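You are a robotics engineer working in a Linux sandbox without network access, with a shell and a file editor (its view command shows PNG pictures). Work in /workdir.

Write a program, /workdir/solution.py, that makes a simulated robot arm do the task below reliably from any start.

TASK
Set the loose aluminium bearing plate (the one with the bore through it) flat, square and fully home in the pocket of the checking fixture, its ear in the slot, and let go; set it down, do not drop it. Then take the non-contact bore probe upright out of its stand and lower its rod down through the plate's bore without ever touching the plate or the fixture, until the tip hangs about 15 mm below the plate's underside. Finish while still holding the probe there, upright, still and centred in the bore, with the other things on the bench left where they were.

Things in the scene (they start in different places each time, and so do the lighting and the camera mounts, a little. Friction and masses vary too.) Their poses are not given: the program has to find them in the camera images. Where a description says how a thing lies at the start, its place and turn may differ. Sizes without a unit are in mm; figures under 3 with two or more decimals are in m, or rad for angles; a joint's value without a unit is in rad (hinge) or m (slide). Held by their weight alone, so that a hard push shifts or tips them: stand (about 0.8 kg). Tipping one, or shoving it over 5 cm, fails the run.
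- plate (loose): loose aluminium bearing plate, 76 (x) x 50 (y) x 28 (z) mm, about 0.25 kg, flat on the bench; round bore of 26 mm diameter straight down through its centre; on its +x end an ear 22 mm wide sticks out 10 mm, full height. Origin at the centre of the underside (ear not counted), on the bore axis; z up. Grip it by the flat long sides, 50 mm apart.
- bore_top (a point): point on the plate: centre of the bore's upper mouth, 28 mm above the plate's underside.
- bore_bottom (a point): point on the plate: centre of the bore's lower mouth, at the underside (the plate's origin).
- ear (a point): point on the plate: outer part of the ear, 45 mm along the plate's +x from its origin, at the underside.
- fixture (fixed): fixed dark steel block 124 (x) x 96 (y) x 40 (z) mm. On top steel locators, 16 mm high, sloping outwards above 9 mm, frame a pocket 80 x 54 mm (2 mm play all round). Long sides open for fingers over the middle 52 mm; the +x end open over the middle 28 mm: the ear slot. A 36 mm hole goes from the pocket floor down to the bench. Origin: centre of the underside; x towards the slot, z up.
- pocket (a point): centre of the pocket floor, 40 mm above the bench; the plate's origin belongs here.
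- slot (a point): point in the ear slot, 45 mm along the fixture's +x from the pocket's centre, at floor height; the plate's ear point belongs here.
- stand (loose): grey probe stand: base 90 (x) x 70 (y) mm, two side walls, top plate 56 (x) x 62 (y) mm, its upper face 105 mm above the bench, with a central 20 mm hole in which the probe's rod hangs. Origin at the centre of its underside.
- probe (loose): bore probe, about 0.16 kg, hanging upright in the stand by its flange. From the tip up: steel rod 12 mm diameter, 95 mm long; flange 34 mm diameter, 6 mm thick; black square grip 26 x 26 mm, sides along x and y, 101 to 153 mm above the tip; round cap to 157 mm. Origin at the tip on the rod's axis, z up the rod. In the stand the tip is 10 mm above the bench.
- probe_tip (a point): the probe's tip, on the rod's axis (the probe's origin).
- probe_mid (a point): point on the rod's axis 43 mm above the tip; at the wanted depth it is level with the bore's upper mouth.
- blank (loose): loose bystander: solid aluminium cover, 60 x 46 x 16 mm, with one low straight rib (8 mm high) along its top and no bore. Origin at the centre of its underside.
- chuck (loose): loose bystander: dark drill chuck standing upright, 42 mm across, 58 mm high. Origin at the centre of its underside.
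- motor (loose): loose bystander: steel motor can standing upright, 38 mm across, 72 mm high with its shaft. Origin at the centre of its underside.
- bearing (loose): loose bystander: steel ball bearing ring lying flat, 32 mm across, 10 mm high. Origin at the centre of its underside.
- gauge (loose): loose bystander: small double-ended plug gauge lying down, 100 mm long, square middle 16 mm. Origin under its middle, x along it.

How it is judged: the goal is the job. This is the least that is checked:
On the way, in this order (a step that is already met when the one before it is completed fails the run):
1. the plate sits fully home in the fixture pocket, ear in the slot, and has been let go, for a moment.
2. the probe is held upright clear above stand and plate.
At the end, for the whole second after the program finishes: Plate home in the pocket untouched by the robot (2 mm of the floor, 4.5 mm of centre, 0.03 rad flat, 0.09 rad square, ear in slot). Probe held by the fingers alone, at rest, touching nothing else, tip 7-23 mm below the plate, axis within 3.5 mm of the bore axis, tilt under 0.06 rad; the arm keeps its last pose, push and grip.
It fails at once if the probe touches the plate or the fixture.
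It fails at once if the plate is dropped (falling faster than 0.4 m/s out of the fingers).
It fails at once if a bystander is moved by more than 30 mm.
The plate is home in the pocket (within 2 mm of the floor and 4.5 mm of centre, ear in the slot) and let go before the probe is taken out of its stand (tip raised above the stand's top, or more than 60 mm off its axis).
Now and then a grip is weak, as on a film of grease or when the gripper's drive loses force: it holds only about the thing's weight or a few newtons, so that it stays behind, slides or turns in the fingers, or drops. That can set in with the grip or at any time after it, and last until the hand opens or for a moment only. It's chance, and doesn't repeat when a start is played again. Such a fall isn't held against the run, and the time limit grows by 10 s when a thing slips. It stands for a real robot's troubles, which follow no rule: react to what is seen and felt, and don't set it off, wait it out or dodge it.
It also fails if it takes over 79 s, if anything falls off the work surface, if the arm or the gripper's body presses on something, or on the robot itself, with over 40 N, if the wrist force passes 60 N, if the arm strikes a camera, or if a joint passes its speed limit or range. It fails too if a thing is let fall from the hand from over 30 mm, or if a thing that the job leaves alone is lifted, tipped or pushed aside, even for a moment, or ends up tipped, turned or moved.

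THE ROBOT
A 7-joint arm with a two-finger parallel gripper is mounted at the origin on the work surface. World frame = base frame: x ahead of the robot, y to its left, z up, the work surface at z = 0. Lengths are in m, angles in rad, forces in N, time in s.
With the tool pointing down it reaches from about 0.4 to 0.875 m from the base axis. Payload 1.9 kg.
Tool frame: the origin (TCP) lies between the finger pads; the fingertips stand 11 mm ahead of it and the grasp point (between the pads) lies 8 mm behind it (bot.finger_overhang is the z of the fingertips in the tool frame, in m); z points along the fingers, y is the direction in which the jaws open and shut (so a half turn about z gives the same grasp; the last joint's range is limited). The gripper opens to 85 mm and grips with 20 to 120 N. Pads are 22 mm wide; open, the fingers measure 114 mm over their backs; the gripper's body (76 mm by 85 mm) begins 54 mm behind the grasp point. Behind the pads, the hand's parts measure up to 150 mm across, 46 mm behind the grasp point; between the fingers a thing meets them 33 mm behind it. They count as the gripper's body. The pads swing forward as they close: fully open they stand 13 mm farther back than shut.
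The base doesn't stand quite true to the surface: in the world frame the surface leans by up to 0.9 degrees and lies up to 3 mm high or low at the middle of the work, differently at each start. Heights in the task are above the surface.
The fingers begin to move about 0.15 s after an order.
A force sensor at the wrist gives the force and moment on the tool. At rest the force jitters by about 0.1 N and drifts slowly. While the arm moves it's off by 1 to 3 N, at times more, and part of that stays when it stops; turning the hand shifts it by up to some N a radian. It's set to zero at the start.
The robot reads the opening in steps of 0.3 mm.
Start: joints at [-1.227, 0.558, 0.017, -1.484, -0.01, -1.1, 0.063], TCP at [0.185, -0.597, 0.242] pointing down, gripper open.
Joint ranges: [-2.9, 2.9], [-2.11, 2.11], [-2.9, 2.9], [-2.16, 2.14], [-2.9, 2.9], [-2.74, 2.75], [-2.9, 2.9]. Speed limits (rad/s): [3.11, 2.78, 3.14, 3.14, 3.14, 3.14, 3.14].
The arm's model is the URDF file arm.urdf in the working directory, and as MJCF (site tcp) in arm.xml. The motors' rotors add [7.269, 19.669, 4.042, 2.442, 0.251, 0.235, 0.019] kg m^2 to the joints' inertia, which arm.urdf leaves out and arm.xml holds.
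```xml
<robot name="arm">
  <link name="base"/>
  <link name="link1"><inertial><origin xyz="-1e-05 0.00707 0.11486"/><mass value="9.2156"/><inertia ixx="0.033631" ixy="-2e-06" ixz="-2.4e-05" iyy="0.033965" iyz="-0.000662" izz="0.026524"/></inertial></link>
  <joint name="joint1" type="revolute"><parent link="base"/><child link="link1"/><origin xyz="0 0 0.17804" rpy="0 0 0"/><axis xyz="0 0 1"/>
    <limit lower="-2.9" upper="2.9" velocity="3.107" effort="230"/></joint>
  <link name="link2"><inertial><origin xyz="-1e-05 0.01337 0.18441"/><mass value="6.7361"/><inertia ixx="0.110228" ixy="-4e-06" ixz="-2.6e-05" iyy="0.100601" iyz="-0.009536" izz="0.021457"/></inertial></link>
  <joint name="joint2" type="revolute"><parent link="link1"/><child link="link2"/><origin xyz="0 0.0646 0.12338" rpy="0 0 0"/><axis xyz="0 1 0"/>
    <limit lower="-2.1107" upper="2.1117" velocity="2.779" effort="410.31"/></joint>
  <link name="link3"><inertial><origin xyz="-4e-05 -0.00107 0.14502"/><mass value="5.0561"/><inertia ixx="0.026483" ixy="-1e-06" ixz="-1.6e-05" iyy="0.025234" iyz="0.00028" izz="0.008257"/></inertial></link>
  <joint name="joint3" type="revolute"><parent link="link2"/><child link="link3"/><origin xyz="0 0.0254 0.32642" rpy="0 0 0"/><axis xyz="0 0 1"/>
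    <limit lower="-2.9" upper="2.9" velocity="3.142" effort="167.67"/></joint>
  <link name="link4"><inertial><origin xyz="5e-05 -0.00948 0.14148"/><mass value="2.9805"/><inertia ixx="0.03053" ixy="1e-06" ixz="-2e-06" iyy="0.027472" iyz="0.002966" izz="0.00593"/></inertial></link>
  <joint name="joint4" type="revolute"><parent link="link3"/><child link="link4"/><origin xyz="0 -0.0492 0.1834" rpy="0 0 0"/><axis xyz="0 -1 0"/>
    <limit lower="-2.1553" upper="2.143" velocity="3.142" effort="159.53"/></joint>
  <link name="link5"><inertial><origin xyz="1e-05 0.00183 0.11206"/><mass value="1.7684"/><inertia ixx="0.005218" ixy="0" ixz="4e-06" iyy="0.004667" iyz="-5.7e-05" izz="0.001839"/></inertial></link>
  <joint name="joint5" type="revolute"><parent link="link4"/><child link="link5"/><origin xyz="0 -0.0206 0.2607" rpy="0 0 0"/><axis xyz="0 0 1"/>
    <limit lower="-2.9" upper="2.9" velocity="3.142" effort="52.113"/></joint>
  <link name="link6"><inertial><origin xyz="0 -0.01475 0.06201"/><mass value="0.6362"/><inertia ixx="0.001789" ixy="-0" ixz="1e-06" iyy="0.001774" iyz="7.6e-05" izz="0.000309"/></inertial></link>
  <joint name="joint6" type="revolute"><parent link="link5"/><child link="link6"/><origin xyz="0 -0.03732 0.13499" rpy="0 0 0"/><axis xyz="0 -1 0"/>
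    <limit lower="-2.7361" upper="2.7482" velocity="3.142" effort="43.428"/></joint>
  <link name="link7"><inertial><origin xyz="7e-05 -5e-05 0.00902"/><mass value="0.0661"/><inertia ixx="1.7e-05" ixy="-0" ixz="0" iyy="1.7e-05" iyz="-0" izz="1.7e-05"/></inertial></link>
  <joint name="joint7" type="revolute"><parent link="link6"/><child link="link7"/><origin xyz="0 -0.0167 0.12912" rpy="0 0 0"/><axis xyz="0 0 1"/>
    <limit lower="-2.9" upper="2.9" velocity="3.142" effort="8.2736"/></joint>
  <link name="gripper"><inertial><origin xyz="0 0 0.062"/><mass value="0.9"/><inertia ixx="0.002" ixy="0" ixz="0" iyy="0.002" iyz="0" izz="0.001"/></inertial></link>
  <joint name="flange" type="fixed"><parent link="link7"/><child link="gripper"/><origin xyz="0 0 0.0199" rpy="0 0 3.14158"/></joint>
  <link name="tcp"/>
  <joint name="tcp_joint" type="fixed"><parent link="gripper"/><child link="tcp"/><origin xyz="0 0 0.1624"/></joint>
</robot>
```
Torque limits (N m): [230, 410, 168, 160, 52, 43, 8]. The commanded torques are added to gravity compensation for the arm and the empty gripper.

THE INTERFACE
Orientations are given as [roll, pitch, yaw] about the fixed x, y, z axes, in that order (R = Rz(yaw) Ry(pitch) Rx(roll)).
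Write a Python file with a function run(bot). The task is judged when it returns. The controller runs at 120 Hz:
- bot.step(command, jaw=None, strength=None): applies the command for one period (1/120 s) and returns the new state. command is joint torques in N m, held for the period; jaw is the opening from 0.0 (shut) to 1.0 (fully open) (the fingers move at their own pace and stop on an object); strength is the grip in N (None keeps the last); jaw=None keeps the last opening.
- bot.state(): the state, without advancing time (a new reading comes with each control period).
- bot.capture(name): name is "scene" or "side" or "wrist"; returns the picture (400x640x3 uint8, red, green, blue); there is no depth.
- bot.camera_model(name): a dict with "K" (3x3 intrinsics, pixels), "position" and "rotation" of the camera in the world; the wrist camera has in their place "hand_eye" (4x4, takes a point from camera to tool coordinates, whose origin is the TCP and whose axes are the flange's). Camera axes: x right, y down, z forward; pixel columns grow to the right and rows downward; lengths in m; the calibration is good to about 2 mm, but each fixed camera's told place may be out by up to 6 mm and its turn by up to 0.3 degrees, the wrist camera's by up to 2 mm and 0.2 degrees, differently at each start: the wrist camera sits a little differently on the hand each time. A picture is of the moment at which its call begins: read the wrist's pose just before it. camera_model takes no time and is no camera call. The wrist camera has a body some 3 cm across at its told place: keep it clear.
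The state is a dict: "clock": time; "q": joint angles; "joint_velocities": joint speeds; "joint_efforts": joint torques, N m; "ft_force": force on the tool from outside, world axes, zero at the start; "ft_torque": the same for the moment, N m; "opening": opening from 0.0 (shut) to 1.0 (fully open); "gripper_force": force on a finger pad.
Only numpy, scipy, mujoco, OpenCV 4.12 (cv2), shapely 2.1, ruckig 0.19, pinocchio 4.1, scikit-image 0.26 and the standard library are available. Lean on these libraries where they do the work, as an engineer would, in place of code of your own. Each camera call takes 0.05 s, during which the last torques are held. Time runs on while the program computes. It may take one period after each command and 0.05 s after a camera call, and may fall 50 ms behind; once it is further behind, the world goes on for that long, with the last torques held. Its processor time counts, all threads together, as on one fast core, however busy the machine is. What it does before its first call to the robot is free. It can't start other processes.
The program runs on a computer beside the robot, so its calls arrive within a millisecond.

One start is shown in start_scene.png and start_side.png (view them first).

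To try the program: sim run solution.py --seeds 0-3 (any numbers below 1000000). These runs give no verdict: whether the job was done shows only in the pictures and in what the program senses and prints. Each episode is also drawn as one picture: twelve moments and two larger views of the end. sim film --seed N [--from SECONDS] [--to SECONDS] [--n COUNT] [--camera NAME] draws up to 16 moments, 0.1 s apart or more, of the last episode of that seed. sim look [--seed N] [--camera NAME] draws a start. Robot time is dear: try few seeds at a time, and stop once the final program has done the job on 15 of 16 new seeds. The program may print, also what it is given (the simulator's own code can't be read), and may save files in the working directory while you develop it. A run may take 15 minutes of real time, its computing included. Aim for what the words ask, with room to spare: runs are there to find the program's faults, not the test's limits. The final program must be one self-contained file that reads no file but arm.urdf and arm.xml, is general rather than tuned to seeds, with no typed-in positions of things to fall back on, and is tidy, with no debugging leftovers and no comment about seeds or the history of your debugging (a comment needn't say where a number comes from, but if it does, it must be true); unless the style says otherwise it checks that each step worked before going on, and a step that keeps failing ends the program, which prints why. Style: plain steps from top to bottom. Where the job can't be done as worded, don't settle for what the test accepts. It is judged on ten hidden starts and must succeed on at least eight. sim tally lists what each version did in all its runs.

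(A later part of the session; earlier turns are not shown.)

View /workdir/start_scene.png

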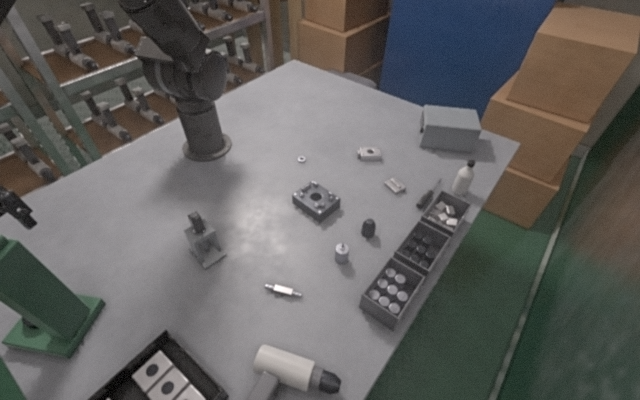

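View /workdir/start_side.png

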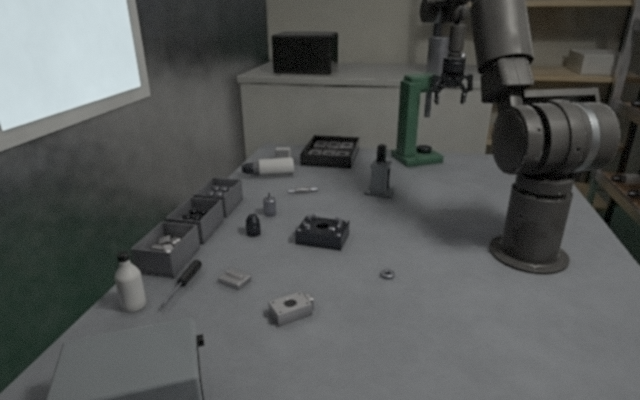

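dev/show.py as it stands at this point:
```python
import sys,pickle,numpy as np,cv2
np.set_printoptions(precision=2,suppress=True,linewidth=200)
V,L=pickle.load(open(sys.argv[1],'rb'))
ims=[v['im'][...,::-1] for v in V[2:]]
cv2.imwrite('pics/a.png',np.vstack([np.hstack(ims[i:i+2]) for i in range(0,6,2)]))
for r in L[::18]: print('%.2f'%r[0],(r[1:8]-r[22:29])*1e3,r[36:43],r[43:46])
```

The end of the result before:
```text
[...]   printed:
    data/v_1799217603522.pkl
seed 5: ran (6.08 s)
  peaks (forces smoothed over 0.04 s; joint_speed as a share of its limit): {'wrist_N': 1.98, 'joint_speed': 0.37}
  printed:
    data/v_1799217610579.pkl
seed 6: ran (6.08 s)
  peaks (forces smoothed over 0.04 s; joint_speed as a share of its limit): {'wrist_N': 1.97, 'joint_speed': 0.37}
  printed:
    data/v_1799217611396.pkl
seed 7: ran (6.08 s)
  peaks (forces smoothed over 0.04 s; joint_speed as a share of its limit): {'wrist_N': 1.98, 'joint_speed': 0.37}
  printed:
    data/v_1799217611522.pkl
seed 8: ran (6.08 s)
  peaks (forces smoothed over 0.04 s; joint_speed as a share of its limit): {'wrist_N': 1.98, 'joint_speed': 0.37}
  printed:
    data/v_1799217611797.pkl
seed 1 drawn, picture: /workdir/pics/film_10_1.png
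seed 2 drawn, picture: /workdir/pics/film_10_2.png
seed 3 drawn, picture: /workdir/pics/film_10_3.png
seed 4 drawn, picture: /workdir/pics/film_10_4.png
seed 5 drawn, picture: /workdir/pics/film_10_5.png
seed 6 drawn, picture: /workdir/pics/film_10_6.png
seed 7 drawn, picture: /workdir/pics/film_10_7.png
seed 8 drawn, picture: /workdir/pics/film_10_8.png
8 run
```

```bash
cd /workdir; cat > dev/find.py <<'E'

def find(camera, views, model, disc, base_height, accept=lambda T: True):
    """Search the views for a thing by its round feature; return its likeliest pose and support."""
    radius, z, bright = disc
    top = model(np.array([0, 0, 1e3]))
    guesses = []
    for view in views:
        for spot in camera.round_spots(view, radius, base_height + z, bright):
            score, yaw = camera.best_yaw(view, top, (*spot, base_height))
            guesses.append((score, upright((*spot, base_height), yaw)))
    results, tried = [(0, None)], []
    for _, T in sorted(guesses, key=lambda guess: -guess[0]):
        if len(tried) == 6 or sum(np.linalg.norm(T[:3, 3] - place) < 0.02 for place in tried) > 1:
            continue
        tried.append(T[:3, 3])
        T, = camera.fit([(model, T, views)], ON_BENCH)
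        support = camera.support(model, T, views)
        if abs(T[2, 3] - base_height) < 0.015 and accept(T):
            results.append((sum(support) / max(len(support), 2), T))
    return sorted(results,key=lambda r:-r[0])
ON_BENCH=[.02,.02,.005,.003,.003,.3]
E
cat > dev/off.py <<'E'
import sys,pickle,glob,time
exec(open('dev/core.py').read()); exec(open('dev/find.py').read())
np.set_printoptions(precision=3,suppress=True,linewidth=200)
class B:
    def __init__(s,m): s.m=m
    def state(s): return {'q':np.zeros(7)}
    def camera_model(s,n): return s.m
def load(f):
    m,ims,L=pickle.load(open(f,'rb')); arm=Arm(B(m)); cam=Camera(arm)
    V=[View(cv2.GaussianBlur(cv2.cvtColor(im,cv2.COLOR_RGB2GRAY).astype('f4'),(0,0),.7),arm.forward(st['q'])) for st,im in ims]
    return cam,V,[im[...,::-1].copy() for _,im in ims],L
def draw(cam,v,im,model,T,col,k=1,o=(0,0)):
    e=model((inv(T)@v.tool@cam.mount)[:3,3])
    for p in cam.project(v,T,e)[1]:
        if np.abs(p).max()<2000: cv2.circle(im,tuple(int(x) for x in np.round((p-o+.5)*k-.5)),0 if k==1 else 1,col,-1)
if __name__=='__main__':
  rows=[]
  for f in sorted(glob.glob('data/v_*')):
    cam,V,ims,L=load(f); print(f,cam.finger_row,cam.K[0,0],np.abs(L[:,-7:]-L[:,1:8])[-1]*1e3)
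    for model,disc,h,col in [(plate_edges,(.013,.028,False),0,(0,0,255)),(fixture_edges,(.018,.04,False),0,(0,255,0)),(probe_edges,(.01,.157,True),.01,(0,255,255))]:
        t=time.time(); R=find(cam,V,model,disc,h); print('  %s %.2fs'%(model.__name__,time.time()-t),[(round(float(s),2),T[:3,3],round(float(yaw_of(T)),2)) for s,T in R[:4] if T is not None])
        if R[0][1] is not None:
            for v,im in zip(V,ims): draw(cam,v,im,model,R[0][1],col)
    rows.append(np.hstack([ims[3][:270],ims[1][:270],ims[0][:270]]))
  cv2.imwrite('pics/a.png',np.vstack(rows[:4]));cv2.imwrite('pics/b.png',np.vstack(rows[4:]))
E
python dev/off.py
```

View /workdir/pics/a.png

View /workdir/pics/b.png

```text
data/v_1799217603086.pkl 249.08007294361005 305.228910895613 [0.232 0.175 0.02  0.253 0.407 0.323 0.512]
  plate_edges 0.17s [(0.91, array([ 0.604,  0.175, -0.002]), 1.58), (0.91, array([ 0.605,  0.175, -0.002]), 1.58), (0.37, array([ 0.518, -0.077,  0.003]), -0.36), (0.37, array([ 0.512, -0.081,  0.006]), -2.7)]
  fixture_edges 0.17s [(0.82, array([ 0.519, -0.087, -0.004]), 0.07), (0.82, array([ 0.519, -0.087, -0.004]), 0.07), (0.26, array([ 0.399, -0.318, -0.003]), -1.0), (0.26, array([ 0.558, -0.061,  0.001]), -2.55)]
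  probe_edges 0.14s [(0.45, array([0.799, 0.149, 0.009]), -1.06), (0.36, array([ 0.798, -0.148,  0.009]), -2.91), (0.3, array([ 0.779, -0.147,  0.007]), -2.35), (0.24, array([ 0.683, -0.011,  0.007]), 1.91)]
data/v_1799217603507.pkl 249.07977065162552 305.228910895613 [0.203 0.18  0.095 0.231 0.405 0.349 0.529]
  plate_edges 0.14s [(0.78, array([ 0.408,  0.337, -0.001]), 1.24), (0.78, array([ 0.408,  0.337, -0.001]), 1.24), (0.42, array([0.472, 0.003, 0.005]), -1.29), (0.35, array([ 0.483, -0.053, -0.   ]), -2.37)]
  fixture_edges 0.16s [(0.78, array([ 0.447, -0.036, -0.001]), -2.79), (0.78, array([ 0.447, -0.036, -0.001]), 0.36), (0.33, array([ 0.537, -0.403, -0.011]), -1.36), (0.32, array([ 0.491, -0.046,  0.007]), -1.21)]
  probe_edges 0.14s [(0.78, array([ 0.536, -0.391,  0.008]), -1.43), (0.34, array([0.432, 0.234, 0.011]), -1.71), (0.33, array([0.46 , 0.162, 0.008]), -1.28), (0.31, array([ 0.794, -0.151,  0.011]), 3.01)]
data/v_1799217603522.pkl 249.07949345800492 305.228910895613 [0.247 0.169 0.061 0.258 0.396 0.33  0.538]
  plate_edges 0.16s [(0.8, array([ 0.526,  0.315, -0.002]), -0.39), (0.8, array([ 0.526,  0.315, -0.002]), -0.39), (0.47, array([0.535, 0.014, 0.002]), -1.93), (0.38, array([ 0.505, -0.306, -0.004]), 0.06)]
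  fixture_edges 0.15s [(0.76, array([ 0.574,  0.002, -0.001]), 2.81), (0.76, array([ 0.574,  0.002, -0.001]), -0.33), (0.43, array([ 0.532,  0.017, -0.001]), 2.8), (0.37, array([ 0.486, -0.303,  0.003]), -0.03)]
  probe_edges 0.14s [(0.42, array([0.797, 0.121, 0.009]), -1.86), (0.3, array([ 0.796, -0.15 ,  0.009]), 1.43), (0.3, array([0.423, 0.212, 0.005]), -0.61), (0.25, array([0.449, 0.14 , 0.008]), -0.78)]
data/v_1799217603529.pkl 249.0806046024443 305.228910895613 [0.262 0.173 0.125 0.258 0.39  0.328 0.5  ]
  plate_edges 0.14s [(0.86, array([0.467, 0.256, 0.   ]), 3.13), (0.86, array([0.467, 0.256, 0.   ]), 3.13), (0.43, array([ 0.398, -0.256,  0.003]), -2.94), (0.4, array([0.583, 0.063, 0.002]), 0.02)]
  fixture_edges 0.19s [(0.74, array([ 0.586,  0.051, -0.001]), 2.82), (0.74, array([ 0.586,  0.051, -0.001]), -0.32), (0.28, array([ 0.404, -0.242, -0.011]), -2.79), (0.26, array([ 0.405, -0.249,  0.001]), -1.57)]
  probe_edges 0.17s [(0.52, array([0.799, 0.118, 0.008]), 1.99), (0.46, array([0.798, 0.147, 0.009]), 0.71), (0.37, array([ 0.795, -0.152,  0.01 ]), 0.3), (0.28, array([ 0.774, -0.152,  0.011]), -0.63)]
data/v_1799217610579.pkl 249.0803648363936 305.228910895613 [0.236 0.196 0.03  0.257 0.424 0.332 0.524]
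  plate_edges 0.14s [(0.9, array([ 0.44 , -0.322, -0.009]), -2.2), (0.9, array([ 0.44 , -0.322, -0.009]), -2.2), (0.44, array([ 0.562,  0.121, -0.007]), 1.31), (0.38, array([0.502, 0.188, 0.001]), -1.97)]
  fixture_edges 0.19s [(0.72, array([ 0.534,  0.147, -0.002]), 2.97), (0.72, array([ 0.534,  0.147, -0.002]), 2.97), (0.39, array([0.562, 0.116, 0.005]), -1.76), (0.34, array([ 0.511,  0.313, -0.003]), 3.1)]
  probe_edges 0.15s [(0.67, array([0.522, 0.327, 0.009]), -0.08), (0.57, array([0.523, 0.328, 0.005]), -2.86), (0.32, array([0.432, 0.218, 0.007]), -0.59), (0.31, array([ 0.795, -0.154,  0.012]), -0.18)]
data/v_1799217611396.pkl 249.07992254313996 305.228910895613 [0.246 0.193 0.007 0.235 0.412 0.35  0.507]
  plate_edges 0.17s [(0.83, array([ 0.477, -0.23 ,  0.002]), -0.55), (0.83, array([ 0.477, -0.23 ,  0.002]), -0.55), (0.38, array([ 0.394,  0.344, -0.001]), -0.52), (0.37, array([0.37 , 0.315, 0.004]), -0.66)]
  fixture_edges 0.19s [(0.81, array([ 0.64 , -0.106,  0.001]), 3.05), (0.81, array([ 0.64 , -0.106,  0.001]), 3.05), (0.32, array([ 0.358,  0.318, -0.008]), 2.43), (0.29, array([ 0.686, -0.088,  0.001]), -0.77)]
  probe_edges 0.15s [(0.44, array([0.797, 0.121, 0.01 ]), 1.45), (0.41, array([0.384, 0.317, 0.005]), 0.63), (0.29, array([ 0.797, -0.15 ,  0.009]), -1.66), (0.24, array([ 0.579, -0.464,  0.011]), -2.55)]
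data/v_1799217611522.pkl 249.08051410767564 305.228910895613 [0.24  0.178 0.137 0.24  0.402 0.338 0.517]
  plate_edges 0.18s [(0.89, array([0.419, 0.316, 0.003]), 0.55), (0.89, array([0.419, 0.316, 0.003]), 0.55), (0.41, array([ 0.375, -0.296,  0.002]), 2.53), (0.35, array([0.622, 0.033, 0.   ]), -2.92)]
  fixture_edges 0.22s [(0.79, array([0.624, 0.022, 0.002]), 2.92), (0.79, array([0.624, 0.022, 0.002]), -0.22), (0.28, array([0.745, 0.084, 0.004]), 0.21), (0.27, array([0.745, 0.084, 0.004]), -0.32)]
  probe_edges 0.11s [(0.3, array([0.779, 0.118, 0.009]), -2.28), (0.29, array([ 0.796, -0.15 ,  0.011]), -1.71), (0.25, array([ 0.776, -0.179,  0.008]), 2.47), (0.24, array([0.501, 0.264, 0.016]), -1.77)]
data/v_1799217611797.pkl 249.08124148961207 305.228910895613 [0.264 0.173 0.119 0.249 0.412 0.327 0.507]
  plate_edges 0.17s [(0.85, array([ 0.514, -0.373, -0.   ]), -0.56), (0.85, array([ 0.514, -0.373, -0.   ]), -0.56), (0.4, array([0.493, 0.091, 0.004]), 1.36), (0.37, array([0.395, 0.318, 0.001]), 1.15)]
  fixture_edges 0.14s [(0.76, array([ 0.502,  0.084, -0.001]), 0.23), (0.76, array([ 0.502,  0.084, -0.001]), 0.23), (0.29, array([ 0.524, -0.336, -0.011]), -2.12), (0.26, array([0.395, 0.339, 0.002]), 1.39)]
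  probe_edges 0.14s [(0.41, array([0.797, 0.119, 0.009]), -0.27), (0.39, array([0.379, 0.34 , 0.004]), 2.61), (0.33, array([0.457, 0.14 , 0.01 ]), 2.93), (0.3, array([ 0.796, -0.151,  0.009]), -1.67)]
```

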